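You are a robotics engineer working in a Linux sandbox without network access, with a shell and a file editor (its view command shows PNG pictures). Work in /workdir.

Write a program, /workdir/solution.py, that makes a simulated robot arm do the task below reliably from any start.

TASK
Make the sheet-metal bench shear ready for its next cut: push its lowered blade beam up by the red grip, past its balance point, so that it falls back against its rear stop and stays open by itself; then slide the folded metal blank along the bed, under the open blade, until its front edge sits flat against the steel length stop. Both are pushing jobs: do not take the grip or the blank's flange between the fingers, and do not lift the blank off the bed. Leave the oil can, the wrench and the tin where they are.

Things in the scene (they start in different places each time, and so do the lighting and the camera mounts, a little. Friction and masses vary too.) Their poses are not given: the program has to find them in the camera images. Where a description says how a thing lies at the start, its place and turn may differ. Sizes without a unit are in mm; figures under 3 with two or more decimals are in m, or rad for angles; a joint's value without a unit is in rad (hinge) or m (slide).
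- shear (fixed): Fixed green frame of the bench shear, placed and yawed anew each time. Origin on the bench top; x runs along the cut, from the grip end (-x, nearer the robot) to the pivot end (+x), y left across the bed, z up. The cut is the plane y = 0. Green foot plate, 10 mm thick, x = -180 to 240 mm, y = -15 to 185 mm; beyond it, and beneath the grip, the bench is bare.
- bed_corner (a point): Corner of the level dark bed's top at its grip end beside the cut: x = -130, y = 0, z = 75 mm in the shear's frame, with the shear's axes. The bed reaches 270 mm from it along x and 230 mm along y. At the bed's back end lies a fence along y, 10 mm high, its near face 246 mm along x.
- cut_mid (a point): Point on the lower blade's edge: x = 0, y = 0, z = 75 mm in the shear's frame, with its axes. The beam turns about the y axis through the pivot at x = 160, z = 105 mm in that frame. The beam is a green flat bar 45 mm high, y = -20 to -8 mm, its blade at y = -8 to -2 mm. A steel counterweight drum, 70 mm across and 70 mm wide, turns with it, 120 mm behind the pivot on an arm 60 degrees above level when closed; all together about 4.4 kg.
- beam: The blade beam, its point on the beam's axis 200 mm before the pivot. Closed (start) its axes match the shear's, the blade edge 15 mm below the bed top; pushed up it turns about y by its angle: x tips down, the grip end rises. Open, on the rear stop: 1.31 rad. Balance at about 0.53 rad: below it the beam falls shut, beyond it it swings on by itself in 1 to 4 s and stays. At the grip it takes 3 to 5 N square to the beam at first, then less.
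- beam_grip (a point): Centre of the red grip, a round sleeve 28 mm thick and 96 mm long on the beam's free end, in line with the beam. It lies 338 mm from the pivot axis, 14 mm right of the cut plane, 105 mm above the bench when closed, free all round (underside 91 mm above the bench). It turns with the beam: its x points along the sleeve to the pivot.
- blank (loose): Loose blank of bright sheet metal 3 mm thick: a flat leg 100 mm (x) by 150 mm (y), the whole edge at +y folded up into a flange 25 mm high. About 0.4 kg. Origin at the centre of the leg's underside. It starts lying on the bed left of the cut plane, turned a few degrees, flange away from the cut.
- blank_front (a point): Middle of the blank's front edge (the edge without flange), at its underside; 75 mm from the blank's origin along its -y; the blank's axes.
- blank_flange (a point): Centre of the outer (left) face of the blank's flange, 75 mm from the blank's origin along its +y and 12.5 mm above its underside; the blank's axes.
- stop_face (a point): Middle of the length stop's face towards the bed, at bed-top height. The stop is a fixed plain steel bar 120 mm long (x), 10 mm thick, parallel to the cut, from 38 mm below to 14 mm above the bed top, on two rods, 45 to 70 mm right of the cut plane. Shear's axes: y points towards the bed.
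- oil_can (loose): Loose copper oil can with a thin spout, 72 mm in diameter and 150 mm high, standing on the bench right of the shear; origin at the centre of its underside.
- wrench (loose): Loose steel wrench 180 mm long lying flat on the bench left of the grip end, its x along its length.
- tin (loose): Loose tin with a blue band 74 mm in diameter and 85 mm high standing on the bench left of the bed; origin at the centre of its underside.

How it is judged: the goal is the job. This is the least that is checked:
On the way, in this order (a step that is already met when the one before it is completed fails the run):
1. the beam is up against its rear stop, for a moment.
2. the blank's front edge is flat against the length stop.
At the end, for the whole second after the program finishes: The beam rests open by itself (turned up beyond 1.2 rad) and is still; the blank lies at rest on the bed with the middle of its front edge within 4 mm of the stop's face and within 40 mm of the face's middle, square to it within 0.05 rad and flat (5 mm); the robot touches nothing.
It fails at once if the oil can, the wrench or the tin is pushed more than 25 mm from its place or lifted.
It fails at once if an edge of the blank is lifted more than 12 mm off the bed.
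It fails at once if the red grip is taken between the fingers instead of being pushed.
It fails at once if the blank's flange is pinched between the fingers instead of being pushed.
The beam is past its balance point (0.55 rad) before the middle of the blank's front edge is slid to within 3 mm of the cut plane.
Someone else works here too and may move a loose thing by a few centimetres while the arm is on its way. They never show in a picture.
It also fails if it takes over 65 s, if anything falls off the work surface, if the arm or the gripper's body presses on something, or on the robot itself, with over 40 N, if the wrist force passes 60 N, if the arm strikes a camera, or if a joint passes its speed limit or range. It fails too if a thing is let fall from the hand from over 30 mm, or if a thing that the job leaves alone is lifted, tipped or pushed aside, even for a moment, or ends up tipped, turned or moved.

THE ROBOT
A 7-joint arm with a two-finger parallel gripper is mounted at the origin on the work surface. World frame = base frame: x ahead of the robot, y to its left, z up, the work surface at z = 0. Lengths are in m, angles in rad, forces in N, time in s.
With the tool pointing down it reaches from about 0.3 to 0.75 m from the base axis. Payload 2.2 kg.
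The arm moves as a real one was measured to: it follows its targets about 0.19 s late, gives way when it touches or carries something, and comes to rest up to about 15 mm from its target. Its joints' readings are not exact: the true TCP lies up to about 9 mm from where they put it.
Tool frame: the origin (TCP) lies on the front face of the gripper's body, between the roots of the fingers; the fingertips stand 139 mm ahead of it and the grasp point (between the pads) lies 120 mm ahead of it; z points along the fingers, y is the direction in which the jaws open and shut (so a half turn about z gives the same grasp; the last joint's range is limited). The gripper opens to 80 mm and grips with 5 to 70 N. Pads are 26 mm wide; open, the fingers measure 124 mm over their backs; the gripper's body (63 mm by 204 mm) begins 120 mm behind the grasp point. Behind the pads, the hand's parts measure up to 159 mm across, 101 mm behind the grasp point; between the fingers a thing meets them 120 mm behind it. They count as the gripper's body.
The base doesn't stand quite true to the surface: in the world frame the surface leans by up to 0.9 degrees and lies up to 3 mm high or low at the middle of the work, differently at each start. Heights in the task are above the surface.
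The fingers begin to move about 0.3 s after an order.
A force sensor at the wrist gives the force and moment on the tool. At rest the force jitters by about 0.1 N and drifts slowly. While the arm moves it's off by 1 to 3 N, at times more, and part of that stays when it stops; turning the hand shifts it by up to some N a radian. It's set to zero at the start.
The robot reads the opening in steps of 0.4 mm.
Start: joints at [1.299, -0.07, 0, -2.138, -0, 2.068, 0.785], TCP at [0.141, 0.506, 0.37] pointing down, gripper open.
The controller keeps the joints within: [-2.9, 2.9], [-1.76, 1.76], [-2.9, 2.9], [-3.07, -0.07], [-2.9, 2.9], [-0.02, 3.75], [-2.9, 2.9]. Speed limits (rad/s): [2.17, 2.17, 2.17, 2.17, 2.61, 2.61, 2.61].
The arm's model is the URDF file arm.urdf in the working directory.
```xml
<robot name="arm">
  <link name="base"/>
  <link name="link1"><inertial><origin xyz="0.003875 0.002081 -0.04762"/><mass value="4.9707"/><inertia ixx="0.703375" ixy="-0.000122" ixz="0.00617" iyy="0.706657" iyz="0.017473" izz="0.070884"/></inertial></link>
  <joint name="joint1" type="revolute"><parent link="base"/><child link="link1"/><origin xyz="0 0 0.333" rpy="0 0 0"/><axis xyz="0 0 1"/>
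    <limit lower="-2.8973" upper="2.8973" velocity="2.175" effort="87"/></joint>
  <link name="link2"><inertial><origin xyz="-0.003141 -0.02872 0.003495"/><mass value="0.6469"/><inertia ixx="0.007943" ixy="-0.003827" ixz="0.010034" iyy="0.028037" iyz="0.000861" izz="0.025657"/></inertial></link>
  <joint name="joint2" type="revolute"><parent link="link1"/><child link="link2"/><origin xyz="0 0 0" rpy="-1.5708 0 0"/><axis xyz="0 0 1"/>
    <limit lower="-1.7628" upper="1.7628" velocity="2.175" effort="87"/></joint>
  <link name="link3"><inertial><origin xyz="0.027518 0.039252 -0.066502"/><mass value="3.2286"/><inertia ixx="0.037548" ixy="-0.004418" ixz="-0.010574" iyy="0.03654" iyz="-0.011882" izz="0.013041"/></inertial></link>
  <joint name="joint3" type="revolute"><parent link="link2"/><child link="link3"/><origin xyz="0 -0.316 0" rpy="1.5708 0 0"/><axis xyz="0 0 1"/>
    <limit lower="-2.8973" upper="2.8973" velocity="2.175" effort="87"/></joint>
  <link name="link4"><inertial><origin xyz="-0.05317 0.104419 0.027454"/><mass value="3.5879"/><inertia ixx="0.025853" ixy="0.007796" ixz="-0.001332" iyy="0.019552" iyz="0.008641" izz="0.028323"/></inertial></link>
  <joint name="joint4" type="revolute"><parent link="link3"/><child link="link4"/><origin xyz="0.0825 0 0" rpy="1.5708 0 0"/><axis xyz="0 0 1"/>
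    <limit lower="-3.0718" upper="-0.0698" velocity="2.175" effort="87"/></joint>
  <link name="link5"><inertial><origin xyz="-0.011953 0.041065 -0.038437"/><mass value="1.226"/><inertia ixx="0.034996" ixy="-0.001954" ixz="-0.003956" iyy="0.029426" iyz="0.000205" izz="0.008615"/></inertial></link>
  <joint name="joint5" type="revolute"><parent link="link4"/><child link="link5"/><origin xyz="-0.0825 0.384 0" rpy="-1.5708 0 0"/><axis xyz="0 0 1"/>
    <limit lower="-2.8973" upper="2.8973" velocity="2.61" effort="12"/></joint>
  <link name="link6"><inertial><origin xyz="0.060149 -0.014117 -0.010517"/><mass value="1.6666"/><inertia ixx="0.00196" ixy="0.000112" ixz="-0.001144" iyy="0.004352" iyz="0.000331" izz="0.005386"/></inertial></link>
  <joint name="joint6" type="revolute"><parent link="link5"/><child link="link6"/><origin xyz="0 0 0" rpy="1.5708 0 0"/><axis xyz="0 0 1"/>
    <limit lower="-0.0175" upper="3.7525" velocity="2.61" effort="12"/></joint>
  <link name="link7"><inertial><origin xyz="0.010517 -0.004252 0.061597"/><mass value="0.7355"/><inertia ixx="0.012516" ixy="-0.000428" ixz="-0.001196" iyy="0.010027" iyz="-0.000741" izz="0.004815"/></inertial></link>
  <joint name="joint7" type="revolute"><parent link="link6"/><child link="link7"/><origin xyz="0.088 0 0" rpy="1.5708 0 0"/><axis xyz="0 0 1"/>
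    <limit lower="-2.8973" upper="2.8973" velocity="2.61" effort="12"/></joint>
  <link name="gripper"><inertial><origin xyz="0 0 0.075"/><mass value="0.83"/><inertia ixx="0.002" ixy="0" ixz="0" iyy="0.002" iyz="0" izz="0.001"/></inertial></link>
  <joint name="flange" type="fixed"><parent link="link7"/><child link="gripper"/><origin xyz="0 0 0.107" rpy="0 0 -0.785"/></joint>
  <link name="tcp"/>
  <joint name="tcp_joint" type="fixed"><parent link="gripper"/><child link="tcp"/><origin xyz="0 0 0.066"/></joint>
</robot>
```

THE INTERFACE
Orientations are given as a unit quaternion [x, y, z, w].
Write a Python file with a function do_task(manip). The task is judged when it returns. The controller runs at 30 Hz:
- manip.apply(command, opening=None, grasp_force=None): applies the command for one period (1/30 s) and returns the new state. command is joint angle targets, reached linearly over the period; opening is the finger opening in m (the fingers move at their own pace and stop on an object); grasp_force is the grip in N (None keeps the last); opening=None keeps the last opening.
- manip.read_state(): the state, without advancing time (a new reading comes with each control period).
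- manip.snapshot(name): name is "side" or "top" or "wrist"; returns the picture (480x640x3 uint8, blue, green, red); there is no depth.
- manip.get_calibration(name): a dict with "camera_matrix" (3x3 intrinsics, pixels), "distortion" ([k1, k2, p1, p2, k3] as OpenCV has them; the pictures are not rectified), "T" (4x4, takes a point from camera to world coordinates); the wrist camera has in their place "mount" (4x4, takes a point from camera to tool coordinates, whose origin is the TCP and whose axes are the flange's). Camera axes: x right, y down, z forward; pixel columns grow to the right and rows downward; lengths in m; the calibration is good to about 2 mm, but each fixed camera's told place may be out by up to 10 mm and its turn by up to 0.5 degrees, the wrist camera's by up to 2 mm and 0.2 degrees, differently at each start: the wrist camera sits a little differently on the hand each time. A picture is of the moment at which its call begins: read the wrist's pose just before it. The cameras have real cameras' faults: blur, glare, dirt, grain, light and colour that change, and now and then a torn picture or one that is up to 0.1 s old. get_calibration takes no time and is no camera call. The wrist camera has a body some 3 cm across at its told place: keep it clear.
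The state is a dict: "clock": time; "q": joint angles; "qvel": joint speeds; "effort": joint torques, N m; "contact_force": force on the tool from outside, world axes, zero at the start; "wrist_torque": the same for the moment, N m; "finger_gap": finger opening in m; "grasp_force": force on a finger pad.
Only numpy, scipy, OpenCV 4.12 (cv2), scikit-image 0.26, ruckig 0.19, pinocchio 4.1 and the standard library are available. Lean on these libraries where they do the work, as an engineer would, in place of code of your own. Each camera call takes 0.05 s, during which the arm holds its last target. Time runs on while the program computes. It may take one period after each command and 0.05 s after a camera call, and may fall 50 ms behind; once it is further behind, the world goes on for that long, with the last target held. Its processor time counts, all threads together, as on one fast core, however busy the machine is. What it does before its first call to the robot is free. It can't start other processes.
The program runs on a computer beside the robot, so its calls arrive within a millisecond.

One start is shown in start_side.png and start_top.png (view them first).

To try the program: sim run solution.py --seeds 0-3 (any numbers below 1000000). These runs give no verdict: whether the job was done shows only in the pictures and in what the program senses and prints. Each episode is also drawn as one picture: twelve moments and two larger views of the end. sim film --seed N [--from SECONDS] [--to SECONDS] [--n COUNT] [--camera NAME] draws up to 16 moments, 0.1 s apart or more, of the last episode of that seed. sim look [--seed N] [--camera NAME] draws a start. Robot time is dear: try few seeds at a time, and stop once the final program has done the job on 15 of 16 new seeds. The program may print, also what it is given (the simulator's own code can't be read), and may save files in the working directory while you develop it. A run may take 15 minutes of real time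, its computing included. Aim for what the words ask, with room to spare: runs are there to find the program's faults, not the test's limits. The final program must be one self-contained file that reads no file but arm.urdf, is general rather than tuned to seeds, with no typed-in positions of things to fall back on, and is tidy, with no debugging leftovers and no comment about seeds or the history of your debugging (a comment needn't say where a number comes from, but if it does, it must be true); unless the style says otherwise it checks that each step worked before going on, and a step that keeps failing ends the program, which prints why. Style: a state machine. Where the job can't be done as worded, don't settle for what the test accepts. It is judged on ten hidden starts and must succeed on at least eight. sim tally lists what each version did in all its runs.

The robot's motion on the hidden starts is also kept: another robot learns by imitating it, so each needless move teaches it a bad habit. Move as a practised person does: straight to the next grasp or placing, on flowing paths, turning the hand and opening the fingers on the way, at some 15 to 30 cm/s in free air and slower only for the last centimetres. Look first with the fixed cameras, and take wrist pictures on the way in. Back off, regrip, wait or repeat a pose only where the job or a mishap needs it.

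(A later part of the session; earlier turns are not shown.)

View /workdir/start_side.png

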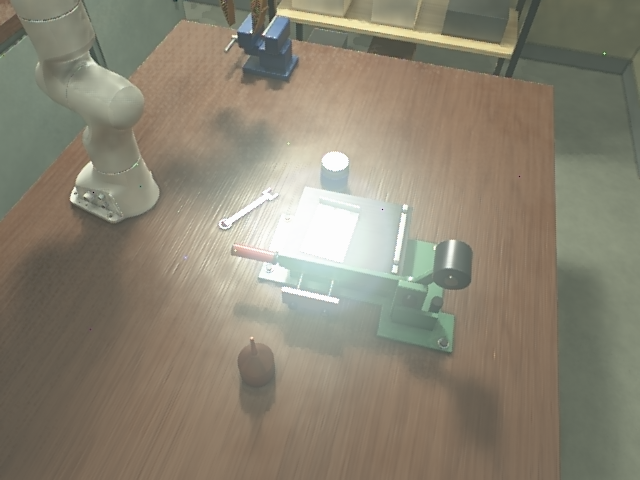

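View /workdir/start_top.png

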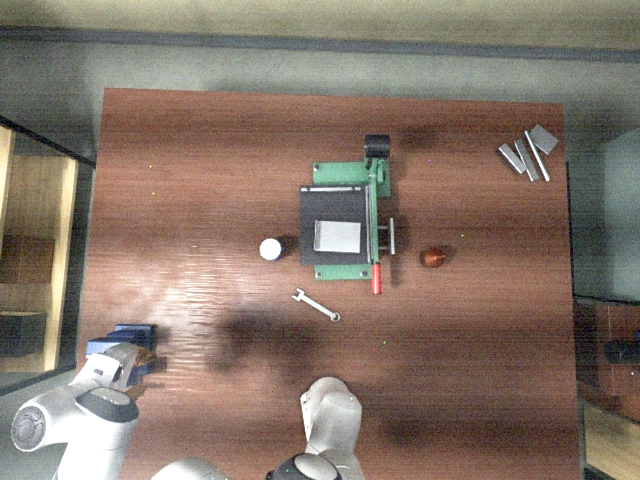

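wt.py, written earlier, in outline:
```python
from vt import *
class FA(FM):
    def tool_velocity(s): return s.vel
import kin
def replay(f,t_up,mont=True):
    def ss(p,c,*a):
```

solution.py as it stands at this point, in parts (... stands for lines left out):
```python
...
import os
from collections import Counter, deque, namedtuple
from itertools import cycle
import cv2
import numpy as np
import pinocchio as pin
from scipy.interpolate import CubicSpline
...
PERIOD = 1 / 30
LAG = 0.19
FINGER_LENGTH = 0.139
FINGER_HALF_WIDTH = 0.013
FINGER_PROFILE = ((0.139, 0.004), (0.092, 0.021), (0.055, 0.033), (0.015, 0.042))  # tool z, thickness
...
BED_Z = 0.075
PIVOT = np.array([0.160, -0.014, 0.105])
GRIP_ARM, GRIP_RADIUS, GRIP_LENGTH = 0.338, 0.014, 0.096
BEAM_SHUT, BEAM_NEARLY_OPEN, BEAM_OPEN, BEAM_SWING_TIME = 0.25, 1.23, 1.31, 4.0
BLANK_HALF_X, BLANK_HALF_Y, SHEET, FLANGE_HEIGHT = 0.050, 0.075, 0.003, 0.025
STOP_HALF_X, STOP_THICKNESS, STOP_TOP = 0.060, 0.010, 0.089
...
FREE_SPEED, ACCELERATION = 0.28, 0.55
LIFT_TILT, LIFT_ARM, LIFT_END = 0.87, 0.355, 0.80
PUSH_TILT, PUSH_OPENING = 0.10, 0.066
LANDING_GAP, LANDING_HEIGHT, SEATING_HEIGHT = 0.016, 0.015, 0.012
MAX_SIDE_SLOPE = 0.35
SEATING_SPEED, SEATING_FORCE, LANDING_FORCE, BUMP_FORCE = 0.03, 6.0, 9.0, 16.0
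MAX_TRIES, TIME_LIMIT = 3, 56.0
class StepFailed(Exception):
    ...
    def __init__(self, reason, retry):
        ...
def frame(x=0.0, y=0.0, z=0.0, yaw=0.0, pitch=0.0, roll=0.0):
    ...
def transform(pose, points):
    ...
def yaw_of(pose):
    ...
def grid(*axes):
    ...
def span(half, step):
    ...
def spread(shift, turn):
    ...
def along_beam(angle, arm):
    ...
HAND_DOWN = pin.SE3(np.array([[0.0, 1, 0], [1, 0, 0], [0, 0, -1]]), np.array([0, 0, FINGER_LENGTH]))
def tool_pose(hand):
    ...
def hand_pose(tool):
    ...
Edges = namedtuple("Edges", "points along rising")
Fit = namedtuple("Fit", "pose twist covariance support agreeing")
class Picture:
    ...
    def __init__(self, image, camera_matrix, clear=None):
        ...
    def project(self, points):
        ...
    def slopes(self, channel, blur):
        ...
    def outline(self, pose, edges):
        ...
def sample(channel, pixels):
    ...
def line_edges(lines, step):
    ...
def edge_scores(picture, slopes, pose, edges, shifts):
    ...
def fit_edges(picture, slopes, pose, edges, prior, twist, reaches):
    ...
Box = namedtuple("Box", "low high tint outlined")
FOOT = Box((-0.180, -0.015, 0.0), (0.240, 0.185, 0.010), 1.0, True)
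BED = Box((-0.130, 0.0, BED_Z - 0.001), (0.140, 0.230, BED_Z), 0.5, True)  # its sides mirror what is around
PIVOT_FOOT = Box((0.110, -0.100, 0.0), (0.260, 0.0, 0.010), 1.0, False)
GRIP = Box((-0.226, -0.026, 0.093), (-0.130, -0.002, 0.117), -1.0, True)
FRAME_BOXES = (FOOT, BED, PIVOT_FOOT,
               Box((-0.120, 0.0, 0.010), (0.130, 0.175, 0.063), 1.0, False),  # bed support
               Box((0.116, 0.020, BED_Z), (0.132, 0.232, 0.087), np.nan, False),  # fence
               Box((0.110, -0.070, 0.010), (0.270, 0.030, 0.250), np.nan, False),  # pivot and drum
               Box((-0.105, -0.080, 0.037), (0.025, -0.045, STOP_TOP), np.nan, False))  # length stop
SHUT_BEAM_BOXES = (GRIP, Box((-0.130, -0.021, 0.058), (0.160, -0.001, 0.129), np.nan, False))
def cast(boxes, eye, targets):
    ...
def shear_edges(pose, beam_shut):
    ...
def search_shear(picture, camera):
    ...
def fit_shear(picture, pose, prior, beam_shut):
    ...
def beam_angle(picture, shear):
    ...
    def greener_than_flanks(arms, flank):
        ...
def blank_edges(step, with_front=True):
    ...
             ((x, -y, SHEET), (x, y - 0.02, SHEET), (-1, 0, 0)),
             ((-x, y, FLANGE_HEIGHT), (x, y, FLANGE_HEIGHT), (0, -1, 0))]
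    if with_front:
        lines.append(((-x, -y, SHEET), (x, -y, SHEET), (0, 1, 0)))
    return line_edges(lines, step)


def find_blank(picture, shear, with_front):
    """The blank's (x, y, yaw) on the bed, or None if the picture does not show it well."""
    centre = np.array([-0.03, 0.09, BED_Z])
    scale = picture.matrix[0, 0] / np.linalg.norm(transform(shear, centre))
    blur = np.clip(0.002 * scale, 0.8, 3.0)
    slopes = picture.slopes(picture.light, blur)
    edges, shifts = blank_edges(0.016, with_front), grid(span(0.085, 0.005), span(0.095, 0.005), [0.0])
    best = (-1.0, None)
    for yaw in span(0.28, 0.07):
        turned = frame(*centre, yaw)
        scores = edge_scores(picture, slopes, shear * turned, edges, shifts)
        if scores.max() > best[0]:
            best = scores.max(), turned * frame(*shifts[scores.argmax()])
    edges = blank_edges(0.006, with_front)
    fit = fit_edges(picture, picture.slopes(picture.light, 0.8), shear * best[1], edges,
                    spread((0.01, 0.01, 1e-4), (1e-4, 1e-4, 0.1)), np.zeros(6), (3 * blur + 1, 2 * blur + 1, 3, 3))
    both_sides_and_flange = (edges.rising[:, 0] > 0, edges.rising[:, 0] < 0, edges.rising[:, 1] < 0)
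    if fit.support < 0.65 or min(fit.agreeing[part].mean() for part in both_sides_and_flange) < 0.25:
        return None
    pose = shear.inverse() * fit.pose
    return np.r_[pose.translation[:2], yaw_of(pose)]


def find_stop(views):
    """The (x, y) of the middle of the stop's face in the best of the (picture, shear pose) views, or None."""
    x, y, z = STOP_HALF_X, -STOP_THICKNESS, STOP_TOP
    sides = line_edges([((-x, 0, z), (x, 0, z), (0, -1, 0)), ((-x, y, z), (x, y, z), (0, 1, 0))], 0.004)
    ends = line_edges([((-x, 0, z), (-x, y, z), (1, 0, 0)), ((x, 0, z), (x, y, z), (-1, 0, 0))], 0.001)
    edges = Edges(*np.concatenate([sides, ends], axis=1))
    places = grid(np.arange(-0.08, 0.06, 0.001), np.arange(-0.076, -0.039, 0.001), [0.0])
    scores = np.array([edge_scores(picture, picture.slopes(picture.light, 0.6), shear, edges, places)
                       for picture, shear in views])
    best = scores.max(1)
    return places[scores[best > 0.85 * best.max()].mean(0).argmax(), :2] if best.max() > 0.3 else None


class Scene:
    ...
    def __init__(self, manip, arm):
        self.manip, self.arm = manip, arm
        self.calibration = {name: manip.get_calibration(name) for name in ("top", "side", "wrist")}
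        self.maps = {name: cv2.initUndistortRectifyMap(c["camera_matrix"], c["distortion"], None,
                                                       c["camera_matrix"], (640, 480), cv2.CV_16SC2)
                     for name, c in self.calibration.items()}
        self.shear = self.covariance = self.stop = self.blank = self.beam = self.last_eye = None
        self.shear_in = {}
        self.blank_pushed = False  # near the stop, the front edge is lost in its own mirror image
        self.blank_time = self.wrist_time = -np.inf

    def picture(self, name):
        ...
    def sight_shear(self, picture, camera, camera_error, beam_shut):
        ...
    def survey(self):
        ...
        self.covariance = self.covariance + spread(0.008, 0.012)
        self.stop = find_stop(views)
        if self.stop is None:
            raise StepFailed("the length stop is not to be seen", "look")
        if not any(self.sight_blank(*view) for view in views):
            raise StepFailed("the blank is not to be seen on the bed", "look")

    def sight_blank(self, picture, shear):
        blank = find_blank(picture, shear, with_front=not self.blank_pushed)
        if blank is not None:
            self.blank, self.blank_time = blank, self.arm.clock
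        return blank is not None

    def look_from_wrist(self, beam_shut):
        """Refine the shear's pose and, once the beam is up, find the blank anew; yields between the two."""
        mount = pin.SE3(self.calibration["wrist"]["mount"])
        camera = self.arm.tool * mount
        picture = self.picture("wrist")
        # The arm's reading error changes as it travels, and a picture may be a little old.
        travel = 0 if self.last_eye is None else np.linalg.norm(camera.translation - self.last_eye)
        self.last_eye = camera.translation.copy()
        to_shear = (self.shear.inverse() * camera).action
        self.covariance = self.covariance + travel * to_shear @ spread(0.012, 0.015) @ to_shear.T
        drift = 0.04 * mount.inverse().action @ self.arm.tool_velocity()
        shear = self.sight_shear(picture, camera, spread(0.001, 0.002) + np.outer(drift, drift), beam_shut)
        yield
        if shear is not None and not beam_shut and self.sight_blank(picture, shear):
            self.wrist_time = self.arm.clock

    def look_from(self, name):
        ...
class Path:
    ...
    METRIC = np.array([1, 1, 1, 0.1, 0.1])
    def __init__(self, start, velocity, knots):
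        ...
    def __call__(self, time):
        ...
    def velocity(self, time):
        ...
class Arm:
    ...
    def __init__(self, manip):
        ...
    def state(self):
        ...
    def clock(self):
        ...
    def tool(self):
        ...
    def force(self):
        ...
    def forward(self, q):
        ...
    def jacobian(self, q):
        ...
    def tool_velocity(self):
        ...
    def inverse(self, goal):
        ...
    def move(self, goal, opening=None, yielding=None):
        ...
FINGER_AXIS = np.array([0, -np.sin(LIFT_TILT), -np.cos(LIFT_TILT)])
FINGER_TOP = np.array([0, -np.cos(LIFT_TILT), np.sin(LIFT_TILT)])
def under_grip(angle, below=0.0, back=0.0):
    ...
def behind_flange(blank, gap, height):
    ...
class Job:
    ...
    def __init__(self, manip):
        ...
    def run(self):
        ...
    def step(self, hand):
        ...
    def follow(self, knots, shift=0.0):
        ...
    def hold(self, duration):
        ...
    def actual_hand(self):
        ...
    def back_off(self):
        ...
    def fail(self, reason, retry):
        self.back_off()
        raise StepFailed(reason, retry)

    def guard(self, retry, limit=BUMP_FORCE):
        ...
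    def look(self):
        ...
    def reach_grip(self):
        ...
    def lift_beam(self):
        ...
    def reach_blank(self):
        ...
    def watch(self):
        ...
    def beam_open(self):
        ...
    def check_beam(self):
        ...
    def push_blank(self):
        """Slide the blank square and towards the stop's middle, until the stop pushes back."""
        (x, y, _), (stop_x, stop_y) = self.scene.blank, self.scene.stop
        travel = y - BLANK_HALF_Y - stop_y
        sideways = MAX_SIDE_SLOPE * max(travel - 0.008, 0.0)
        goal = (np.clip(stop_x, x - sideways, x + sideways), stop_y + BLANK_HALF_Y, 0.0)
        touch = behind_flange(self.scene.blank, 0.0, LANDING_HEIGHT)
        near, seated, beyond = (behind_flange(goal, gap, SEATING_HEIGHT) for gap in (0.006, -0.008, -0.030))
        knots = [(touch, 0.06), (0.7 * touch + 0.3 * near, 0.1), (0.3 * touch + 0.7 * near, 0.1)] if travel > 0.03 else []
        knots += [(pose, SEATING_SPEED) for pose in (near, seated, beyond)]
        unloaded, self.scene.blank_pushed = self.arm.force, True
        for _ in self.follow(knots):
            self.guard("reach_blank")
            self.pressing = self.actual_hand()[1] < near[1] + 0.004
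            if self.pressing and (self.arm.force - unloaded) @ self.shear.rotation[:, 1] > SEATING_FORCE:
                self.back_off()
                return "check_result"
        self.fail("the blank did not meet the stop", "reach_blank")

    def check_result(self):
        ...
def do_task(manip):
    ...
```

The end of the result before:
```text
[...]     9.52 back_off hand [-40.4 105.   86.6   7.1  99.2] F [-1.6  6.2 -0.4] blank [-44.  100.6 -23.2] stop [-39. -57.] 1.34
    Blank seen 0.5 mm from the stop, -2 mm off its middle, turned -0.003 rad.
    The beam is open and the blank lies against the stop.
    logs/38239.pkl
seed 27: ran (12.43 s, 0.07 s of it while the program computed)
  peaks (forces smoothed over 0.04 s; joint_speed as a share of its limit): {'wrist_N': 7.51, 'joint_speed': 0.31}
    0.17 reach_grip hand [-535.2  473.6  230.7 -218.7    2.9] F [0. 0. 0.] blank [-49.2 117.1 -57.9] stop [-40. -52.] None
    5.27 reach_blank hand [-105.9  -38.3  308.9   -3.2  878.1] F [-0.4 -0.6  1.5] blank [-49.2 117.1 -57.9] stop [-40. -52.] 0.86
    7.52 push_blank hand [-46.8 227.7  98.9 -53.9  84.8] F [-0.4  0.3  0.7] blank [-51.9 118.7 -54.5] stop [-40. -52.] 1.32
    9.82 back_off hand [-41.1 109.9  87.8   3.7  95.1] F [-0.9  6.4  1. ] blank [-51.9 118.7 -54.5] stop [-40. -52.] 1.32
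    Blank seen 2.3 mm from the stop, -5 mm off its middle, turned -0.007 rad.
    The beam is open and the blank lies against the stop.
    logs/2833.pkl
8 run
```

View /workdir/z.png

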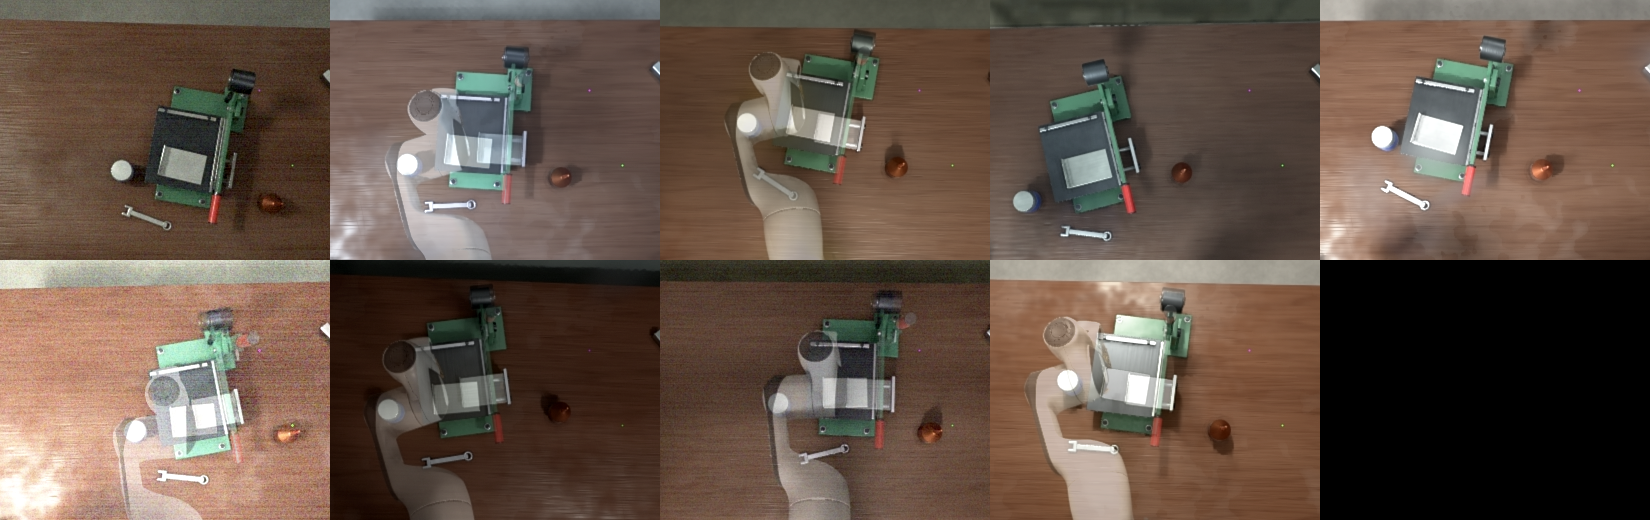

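```bash
cd /workdir; python wt.py 4 logs/11554.pkl logs/17833.pkl logs/23002.pkl
```

```text
[640.3 -29.1  -0.1] [-38. -47.] [-57.2 109.5 -73.1]
1.43  26ms v219 [72.] [ 24.1  -5.9  -9.3 -36.   -2.3   7.4] filt [ 15.3   4.9 -12.7 -12.6  -6.   -3.2] 
1.95  21ms v272 [72.] [ 24.6  -9.9 -14.3 -44.7   4.3   1.3] filt [ 19.1   3.4 -12.4 -22.7   0.5  -3.1] 
2.43  19ms v292 [68.] [ 20.3  -9.1 -13.2 -30.3   9.6   4.4] filt [ 19.1  -3.2  -9.6 -26.9   8.3   1.8] 
Traceback (most recent call last):
  File "/workdir/wt.py", line 31, in <module>
    for f in sys.argv[2:]: out=replay(f,float(sys.argv[1]))
                               ~~~~~~^^^^^^^^^^^^^^^^^^^^^^
  File "/workdir/wt.py", line 27, in replay
    p=sc.picture(n);b=S.find_blank(p,sc.shear_in[n])
                      ~~~~~~~~~~~~^^^^^^^^^^^^^^^^^^
TypeError: find_blank() missing 1 required positional argument: 'with_front'
```

```bash
cd /workdir; sed -i 's/S.find_blank(p,sc.shear_in\[n\])/S.find_blank(p,sc.shear_in[n],True)/' wt.py; sed -i 's/sc.shear_in\[n\]) for n in(.top.,.side.)\]$/sc.shear_in[n],True) for n in("top","side")]/' vt.py; python wt.py 4 logs/11554.pkl logs/17833.pkl logs/23002.pkl
```

View /workdir/z.png

```text
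[640.3 -29.1  -0.1] [-38. -47.] [-57.2 109.5 -73.1]
1.43  27ms v219 [72.] [ 24.1  -5.9  -9.3 -36.   -2.3   7.4] filt [ 15.3   4.9 -12.7 -12.6  -6.   -3.2] 
1.95  31ms v272 [72.] [ 24.6  -9.9 -14.3 -44.7   4.3   1.3] filt [ 19.1   3.4 -12.4 -22.7   0.5  -3.1] 
2.43  31ms v292 [68.] [ 20.3  -9.1 -13.2 -30.3   9.6   4.4] filt [ 19.1  -3.2  -9.6 -26.9   8.3   1.8] 
5.25 side [62.] 0.8200000000000001 None
6.00  60ms v168 [80. 69.] [ 16.8  -8.1  -6.8 -32.4   0.6   8.5] filt [ 16.6  -4.   -7.8 -24.9   1.3   7.6] 
6.18 side [100.] 1.3 [-57.1 109.8 -67.8]
6.33  55ms v135 [89. 82.] [ 17.3  -0.4  -0.8 -24.2 -10.   18.3] filt [ 17.2   0.3  -1.2 -22.6  -9.9  17.5] [-58.6 110.  -73.3]
6.62  54ms v165 [85. 73.] [ 16.7  -1.3   0.3 -30.6  -9.2  17.7] filt [ 17.1   0.6  -1.8 -25.3 -10.3  17.2] [-58.6 109.4 -72.7]
6.90  57ms v136 [ 93. 100.] [ 17.1  -0.6   2.5 -30.9 -10.8  17.1] filt [ 17.1   0.8  -0.7 -27.  -11.5  17.5] [-59.9 109.5 -69.1]
7.18  62ms v 87 [ 96. 100.] [ 16.2  -0.4   1.2 -29.2 -11.3  17.4] filt [ 16.3  -0.1   0.4 -28.6 -11.6  17.7] [-59.3 109.  -73.8]
7.47  62ms v 70 [100.  97.] [ 15.1  -0.    1.  -29.8 -11.9  17.5] filt [ 15.3  -0.1   0.7 -29.7 -12.   17.7] [-57.5 122.9 -76.4]
8.52  59ms v123 [ 77. 100.] [ 17.1  -2.   -1.6 -31.8 -13.1  17.2] filt [ 16.8  -1.9  -0.4 -31.9 -12.9  17. ] [-59.  109.8 -74.7]
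8.80  61ms v 67 [84. 96.] [ 17.4  -1.6  -1.  -32.6 -14.1  15.4] filt [ 17.3  -1.6  -0.9 -32.6 -13.8  15.7] [-58.9 109.7 -72.9]
9.08  61ms v152 [87. 81.] [ 16.   -2.3  -2.3 -31.  -14.4  15.9] filt [ 16.3  -1.5  -1.8 -31.  -15.2  16.2] [-57.5 109.7 -77.3]
9.37  63ms v102 [79. 77.] [ 14.8  -2.1  -3.1 -30.  -15.   18.4] filt [ 15.1  -2.2  -2.1 -30.5 -14.9  17.7] 
9.65  67ms v 96 [100.  64.] [ 13.9  -1.3  -2.  -30.8 -14.8  19.2] filt [ 14.1  -1.4  -2.1 -30.8 -15.1  18.9] 
12.93 side [94.] 1.3 [-41.3  26.    5.7]
13.08  59ms v 27 [86. 73.] [ 14.4  -2.5  -1.8 -30.  -17.2  18.9] filt [ 14.4  -2.5  -1.9 -30.  -17.   19. ] [-42.6  30.   -7.9]
13.17 top [77.] 1.04 None
[ 677.7 -101.4    0.5] [-38. -49.] [-37.4 107.5 -27.2]
1.70  33ms v251 [78.] [ 33.   -5.9  -9.5 -37.   -9.1  -0.5] filt [ 19.7   7.  -12.9 -11.8 -10.2  -4.4] 
2.18  32ms v295 [74.] [ 29.2  -4.6  -9.5 -40.8  -0.8  -1.2] filt [ 22.3   5.7  -7.6 -23.6  -2.6  -1. ] 
2.70  33ms v293 [75.] [ 20.7   2.2  -1.7 -23.3   0.5   5.2] filt [ 21.    1.5  -2.3 -23.6   0.4   5.1] 
5.48 side [74.] 0.88 [-38.2 108.   -7. ]
6.23  62ms v174 [84. 65.] [ 19.2  -2.1   0.1 -27.  -11.    7.4] filt [ 18.9   1.   -0.6 -21.4 -10.1   7.6] 
6.42 side [100.] 1.3 [-37.3 108.5 -16. ]
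6.57  57ms v125 [89. 66.] [ 20.2   7.1   8.3 -24.  -20.1  11.3] filt [ 20.3   8.4   7.5 -20.7 -20.1  11. ] [-39.6 108.7 -22.7]
6.85  55ms v168 [83. 71.] [ 19.1   6.1  10.  -33.8 -17.6  10.5] filt [ 20.1   9.3   6.7 -25.1 -19.   10. ] 
7.13  59ms v136 [100.  93.] [ 18.2   5.4   9.7 -34.3 -19.1   8.1] filt [ 18.5   7.    7.3 -30.7 -19.6   8.5] [-38.7 108.  -29.4]
7.42  61ms v 90 [90. 89.] [ 18.    5.4   9.1 -31.9 -20.1   8.1] filt [ 18.    5.8   8.2 -31.5 -20.1   8.1] [-38.8 108.5 -30.8]
7.70  64ms v 76 [89. 86.] [ 17.4   5.4   8.7 -31.8 -20.5   8.4] filt [ 17.5   5.4   8.5 -31.8 -20.5   8.3] 
8.78  59ms v 81 [ 89. 100.] [ 17.8   5.5   9.6 -32.7 -21.5   6.7] filt [ 17.8   5.5   9.1 -32.7 -21.5   7.3] [-38.4 109.3 -26.7]
9.07  59ms v 60 [100.  86.] [ 17.9   5.2   9.6 -33.  -22.4   6.9] filt [ 17.8   5.4   9.5 -32.8 -22.2   7.1] [-38.2 109.7 -30.4]
9.35  58ms v149 [86. 84.] [ 17.6   4.7   7.6 -27.7 -26.2   8.8] filt [ 17.6   4.9   7.9 -28.2 -26.1   8.7] 
9.63  59ms v112 [90. 58.] [ 15.4   3.8   4.7 -26.6 -27.3  10.5] filt [ 15.9   3.6   7.1 -27.7 -26.8   9.4] 
9.82 top [100.] None [-37.5 107.3 -30.9]
9.97  63ms v 63 [93. 66.] [ 15.2   4.4   5.9 -27.7 -27.7  11.3] filt [ 15.4   4.2   6.5 -28.  -27.6  10.8] 
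13.22 side [85.] 1.3 [-40.9  23.2   6.4]
13.37  58ms v 28 [87. 83.] [ 16.5   4.7   6.7 -27.1 -28.   10.9] filt [ 16.5   4.6   6.7 -27.1 -28.   10.9] [-41.5  27.2 -10.5]
13.45 top [78.] None [-41.8  25.  -10.8]
[ 681.2 -120.2   -0.7] [-39. -66.] [-55.  101.6  60.3]
1.77  28ms v243 [51.] [ 23.8 -11.6  -9.7 -25.7  -6.8   2.7] filt [ 14.7  -0.7 -12.4  -7.1  -8.5  -2.6] 
2.28  28ms v290 [61.] [ 20.9 -12.9  -8.2 -19.2  -3.2   4.3] filt [ 16.6  -6.   -6.7 -10.5  -3.6   3. ] 
2.77  27ms v302 [79.] [ 15.   -6.8  -3.6 -10.2   4.6  10.5] filt [ 15.1  -7.   -3.9 -10.2   4.3  10.4] 
5.58 side [77.] 0.86 [-56.  102.7  68.9]
6.30  62ms v171 [86. 60.] [ 13.1 -11.2  -1.6 -15.9  -1.8  10.5] filt [12.7 -7.5 -2.2 -9.3 -1.1 10.7] 
6.48 side [100.] 1.34 [-55.5 103.1  64.1]
6.63  62ms v127 [85. 83.] [ 14.1  -2.3   4.1 -13.7  -9.2  11.1] filt [13.9 -0.6  3.1 -9.6 -8.8 11.6] [-56.8 103.2  67.5]
6.92  59ms v165 [82. 71.] [ 13.7  -3.5   5.  -21.4  -8.2   8.8] filt [ 14.1  -0.7   2.3 -13.9  -8.5  10. ] [-56.9 103.4  66.5]
7.20  63ms v143 [98. 98.] [ 13.8  -3.3   7.2 -22.1 -10.1   8.9] filt [ 13.9  -1.4   3.5 -17.5 -10.3   9.3] [-57.4 103.2  68.8]
7.48  66ms v 89 [ 93. 100.] [ 13.5  -3.4   5.8 -20.8 -10.3   9.1] filt [ 13.5  -2.9   4.7 -20.  -10.5   9.4] [-57.4 103.6  67.9]
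7.77  62ms v 70 [ 93. 100.] [ 12.8  -3.3   5.1 -21.3 -10.9  10. ] filt [ 12.9  -3.3   4.9 -21.2 -10.9   9.9] [-57.5 116.7  57.2]
8.85  59ms v108 [ 94. 100.] [ 13.   -3.6   4.  -23.9 -12.1   7.7] filt [ 13.   -3.6   4.2 -23.8 -11.9   7.9] [-55.6 103.6  67.6]
9.13  57ms v 62 [97. 96.] [ 13.4  -4.2   4.1 -25.2 -12.6   7.9] filt [ 13.3  -3.8   4.1 -25.  -12.6   8.2] [-55.6 104.   64.2]
9.42  61ms v152 [98. 95.] [ 12.7  -4.8   2.3 -22.3 -14.4  10.6] filt [ 12.9  -4.    2.8 -22.3 -15.1  10.4] [-54.9 103.3  64.1]
9.70  61ms v102 [92. 82.] [ 12.2  -4.3   2.8 -23.1 -14.2  10.8] filt [ 12.3  -4.3   2.7 -23.  -14.4  10.8] [-55.5 101.8  62.2]
9.98  63ms v 94 [93. 70.] [ 11.7  -4.    2.9 -23.6 -14.4  11.1] filt [ 11.8  -4.    2.7 -23.5 -14.5  11.1] 
13.57 side [92.] 1.34 [-40.6   7.4  -5.1]
13.72  58ms v 50 [90. 74.] [ 11.6  -5.5   1.4 -23.8 -13.4  10.8] filt [ 11.6  -5.4   1.7 -23.8 -13.5  10.8] [-40.3  10.4  -9.6]
13.80 top [78.] None [-40.3  10.7  -5.8]
```

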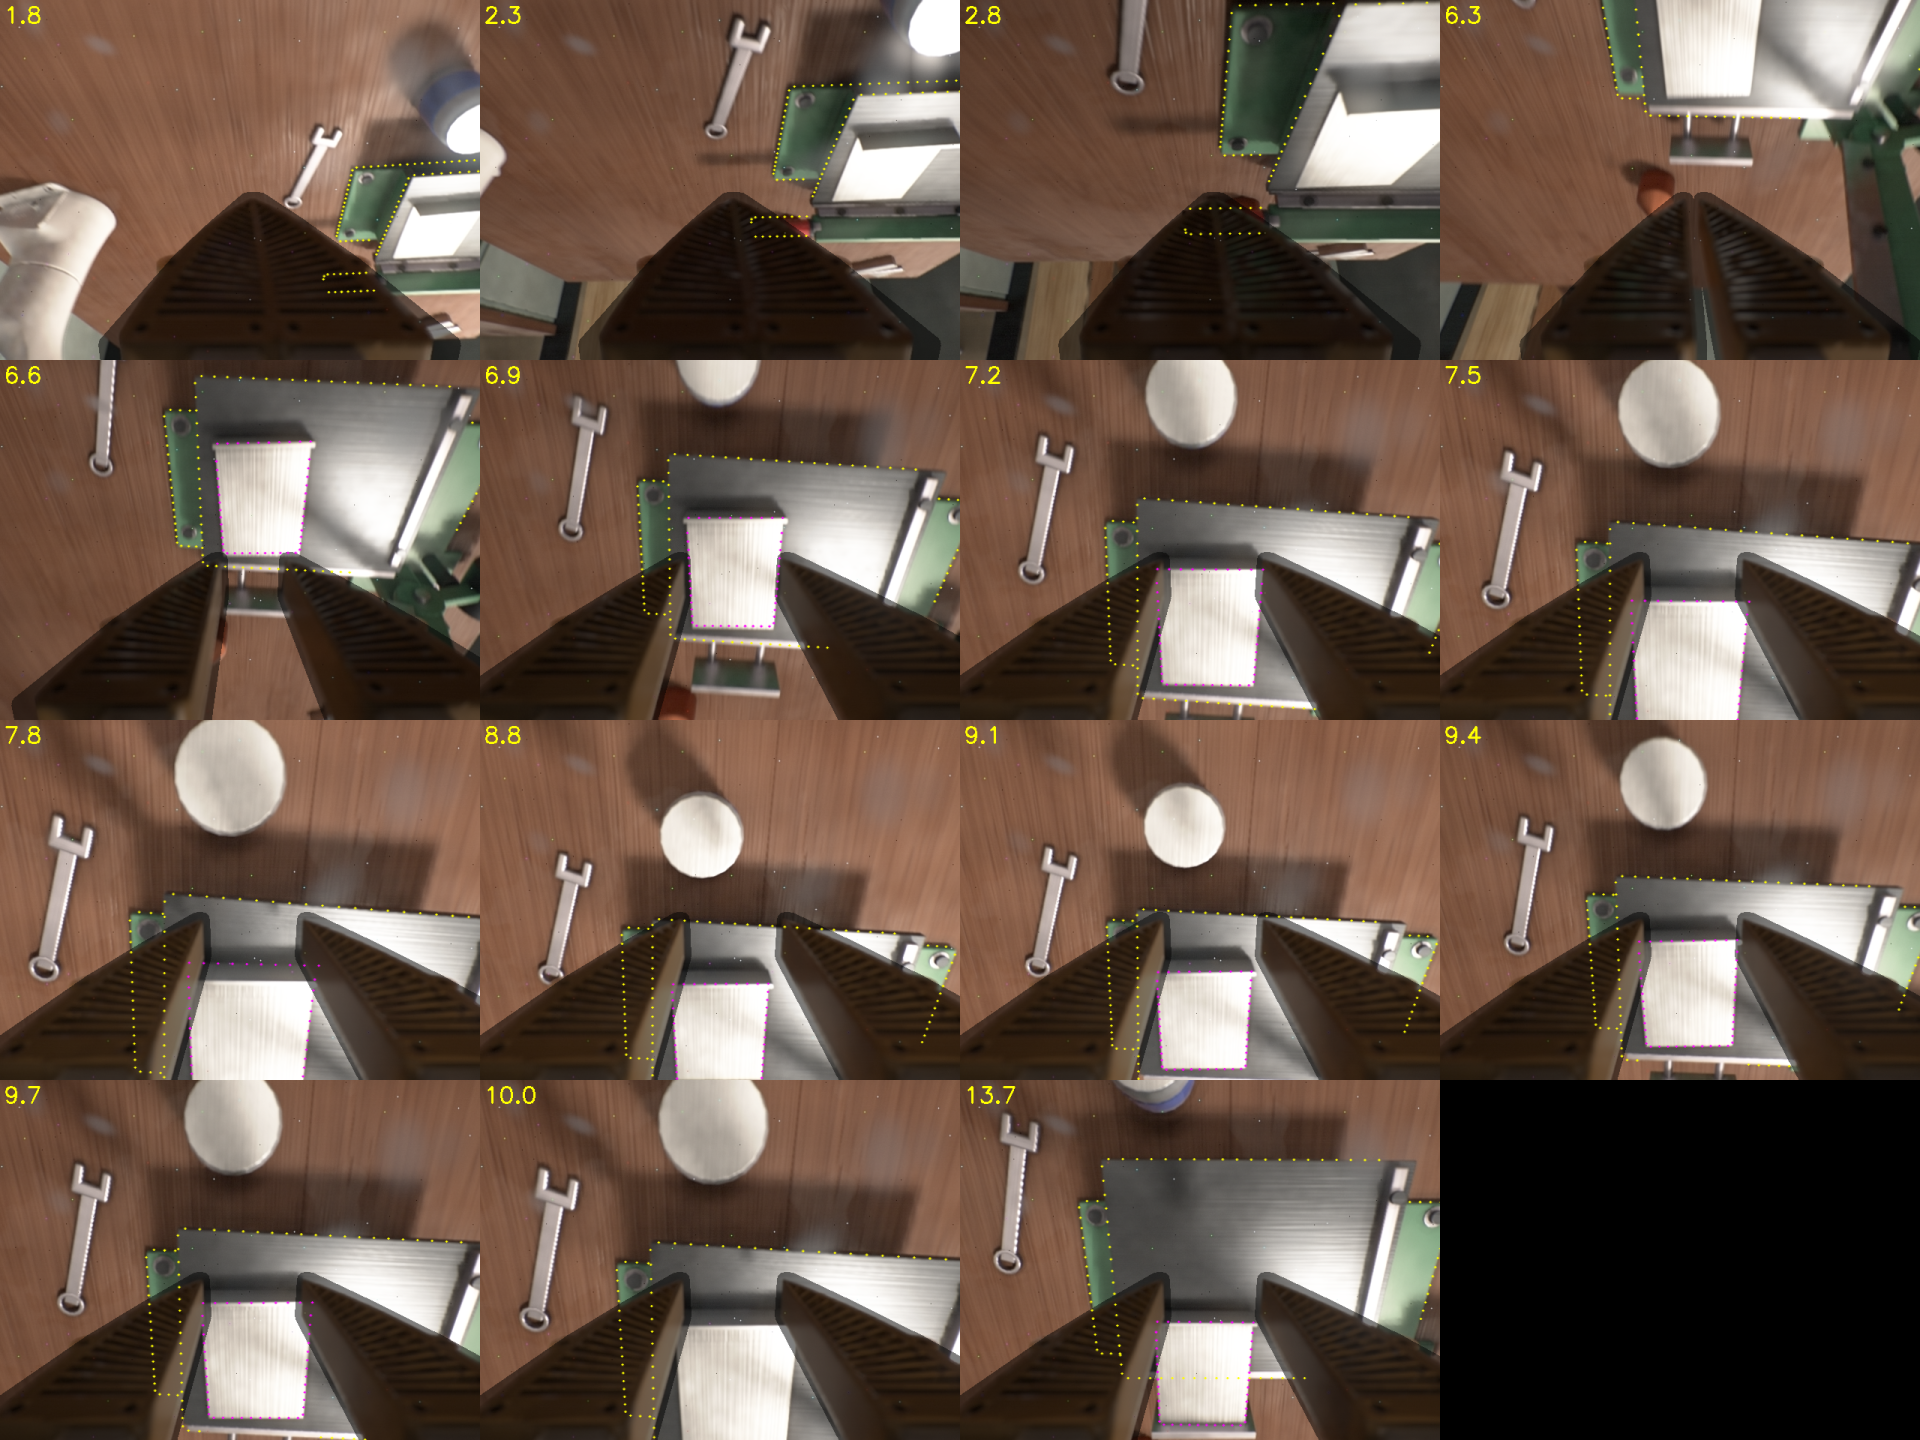

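```bash
cd /workdir; python - <<'E'
s=open('solution.py').read()
def rep(a,b):
    global s
    assert s.count(a)==1,a
    s=s.replace(a,b)
a=s.index('def find_blank');b=s.index('def find_stop')
s=s[:a]+'''def find_blank(picture, shear, last, with_front):
    """The blank's (x, y, yaw), near `last` or else anywhere on the bed; None if it does not show well."""
    centre = np.array([-0.03, 0.09, BED_Z])
    scale = picture.matrix[0, 0] / np.linalg.norm(transform(shear, centre))
    blur = np.clip(0.002 * scale, 0.8, 3.0)
    edges, sharp = blank_edges(0.006, with_front), picture.slopes(picture.light, 0.8)
    both_sides_and_flange = (edges.rising[:, 0] > 0, edges.rising[:, 0] < 0, edges.rising[:, 1] < 0)

    def refine(guess):
        fit = fit_edges(picture, sharp, shear * guess, edges, spread((0.01, 0.01, 1e-4), (1e-4, 1e-4, 0.1)),
                        np.zeros(6), (3 * blur + 1, 2 * blur + 1, 3, 3))
        if fit.support < 0.65 or min(fit.agreeing[part].mean() for part in both_sides_and_flange) < 0.25:
            return None
        pose = shear.inverse() * fit.pose
        return np.r_[pose.translation[:2], yaw_of(pose)]

    blank = None if last is None else refine(frame(*last[:2], BED_Z, last[2]))
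    if blank is not None:
        return blank
    slopes = picture.slopes(picture.light, blur) / 3
    sparse, shifts = blank_edges(0.016, with_front), grid(span(0.085, 0.005), span(0.095, 0.005), [0.0])
    turns = [frame(*centre, yaw) for yaw in span(0.28, 0.07)]
    scores = np.array([edge_scores(picture, slopes, shear * turn, sparse, shifts) for turn in turns])
    turn, shift = np.unravel_index(scores.argmax(), scores.shape)
    return refine(turns[turn] * frame(*shifts[shift]))


'''+s[b:]
a=s.index('    def sight_blank');b=s.index('    def look_from_wrist')
s=s[:a]+'''    def sight_blank(self, picture, shear):
        """Update the blank's pose from a picture. A jump is believed once a second picture shows it too."""
        blank = find_blank(picture, shear, self.blank, with_front=not self.blank_pushed)
        if blank is None:
            return False
        if self.blank is not None and not any(np.linalg.norm(blank[:2] - known[:2]) < 0.008
                                              for known in (self.blank, self.rumour) if known is not None):
            self.rumour, self.wrist_time = blank, -np.inf
            return False
        self.blank, self.blank_time, self.rumour = blank, self.arm.clock, None
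        return True

'''+s[b:]
rep("self.shear = self.covariance = self.stop = self.blank = self.beam = self.last_eye = None","self.shear = self.covariance = self.last_eye = None\n        self.stop = self.beam = self.blank = self.rumour = None")
rep('''                self.back_off()
                return "check_result"''','''                self.scene.blank = np.array(goal)
                self.back_off()
                return "check_result"''')
s=s.replace("rumour","unconfirmed")
open('solution.py','w').write(s)
E
cat > all.py <<'E'
from wt import *
for f in sorted(glob.glob('logs/*')):
    L=pickle.load(open(f,'rb'));r=[]
    pu=[d[0] for d in L['dbg'] if len(d)==5 and d[1][1]<.13 and d[1][2]<.1 and d[1][4]<.2]
    if not pu: continue
    m=FA(L['cal']);sc=S.Scene(m,m);m.im={n:im for n,s,im in L['pics'][:2]};sc.survey();b0=sc.blank.copy()
    def sb(p,sh,f=sc.sight_blank):
        ref=np.array([sc.stop[0],sc.stop[1]+.075,0]) if sc.blank_pushed else b0
        o=[]
        for last in (ref,ref+[.0,.025,0],ref+[.025,-.01,.05]):
            b=S.find_blank(p,sh,last,not sc.blank_pushed)
            o.append('-' if b is None else '.' if np.linalg.norm((b-ref)[:2])<.0075 else '[%d %d]'%tuple((b-ref)[:2]*1000))
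        r.append(n[0]+''.join(o));return True
    sc.sight_blank=sb
    for n,s,im in L['pics'][2:]:
        m.im[n]=im;m.state=s;m.clock=s['clock'];m.tool=pin.SE3(fk(s['q']));m.vel=pin.computeFrameJacobian(kin.M,kin.Dd,s['q'],kin.F,pin.LOCAL)@s['qvel']
        sc.blank_pushed=m.clock>pu[0]
        if n=='wrist': list(sc.look_from_wrist(m.clock<4))
        else: sc.wrist_time=-9;sc.look_from(n)
    print(f,*r)
E
python all.py
```

```text
logs/10828.pkl s--- w--- s--- w... w--- w.-- t.[1 31]. w... w... s[-4 -21][-4 -21][-4 -21] w... t...
logs/11554.pkl s--- w--- s.[1 23]. w... w... w... w... w... w... w... w... w--- w--- s... w... t...
logs/11844.pkl s.[0 24]. w--- w--- s.[0 23]. w... w... s.[0 24]. w... s...
logs/12586.pkl s--- w--- s--- w... w... w... w... w... s--- w... t.[-5 33].
logs/13089.pkl s... w--- s.[0 31]. w... w--- w--- t... w--- s... s... w... t...
logs/15678.pkl s.[0 30]. w--- w.[-2 9][-2 9] s.[0 29]. w... w... s.[0 30]. w... s...
logs/17833.pkl s... w--- s.[0 25]. w... w--- w... w... w.-- w... w... w--- w--- t.[0 22]. w--- s... w... t.[-3 29].
logs/22986.pkl s... w--- w... s... w--- w... s... w... s...
logs/23002.pkl s... w--- s.[-3 36]. w... w... w... w... w... w... w... w... w... w--- s... w... t.[-1 26].
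logs/23589.pkl s... w--- s... w... w... w... w... w--- s... w... t.[-3 25].
logs/27803.pkl s--- w--- s--- w... w... w... w... w... s.[0 -17][0 -17] w... t...
logs/2833.pkl s.-- w--- s... w... w... w... w... w... s... w... t...
logs/38239.pkl s... w--- s.[0 32]. w... w... w... w... w... s... w... t...
logs/40646.pkl s... w--- s.[0 34]. w... w--- w... w... w... s... w... t...
logs/50571.pkl s... w--- s... w... w... w... w... w... s... w... t...
logs/50914.pkl s... w--- s... w... w... w... w... w... s... w... t...
logs/87367.pkl s--- w--- s.[0 26]. w... w--- w... w... w... s... w... t...
```

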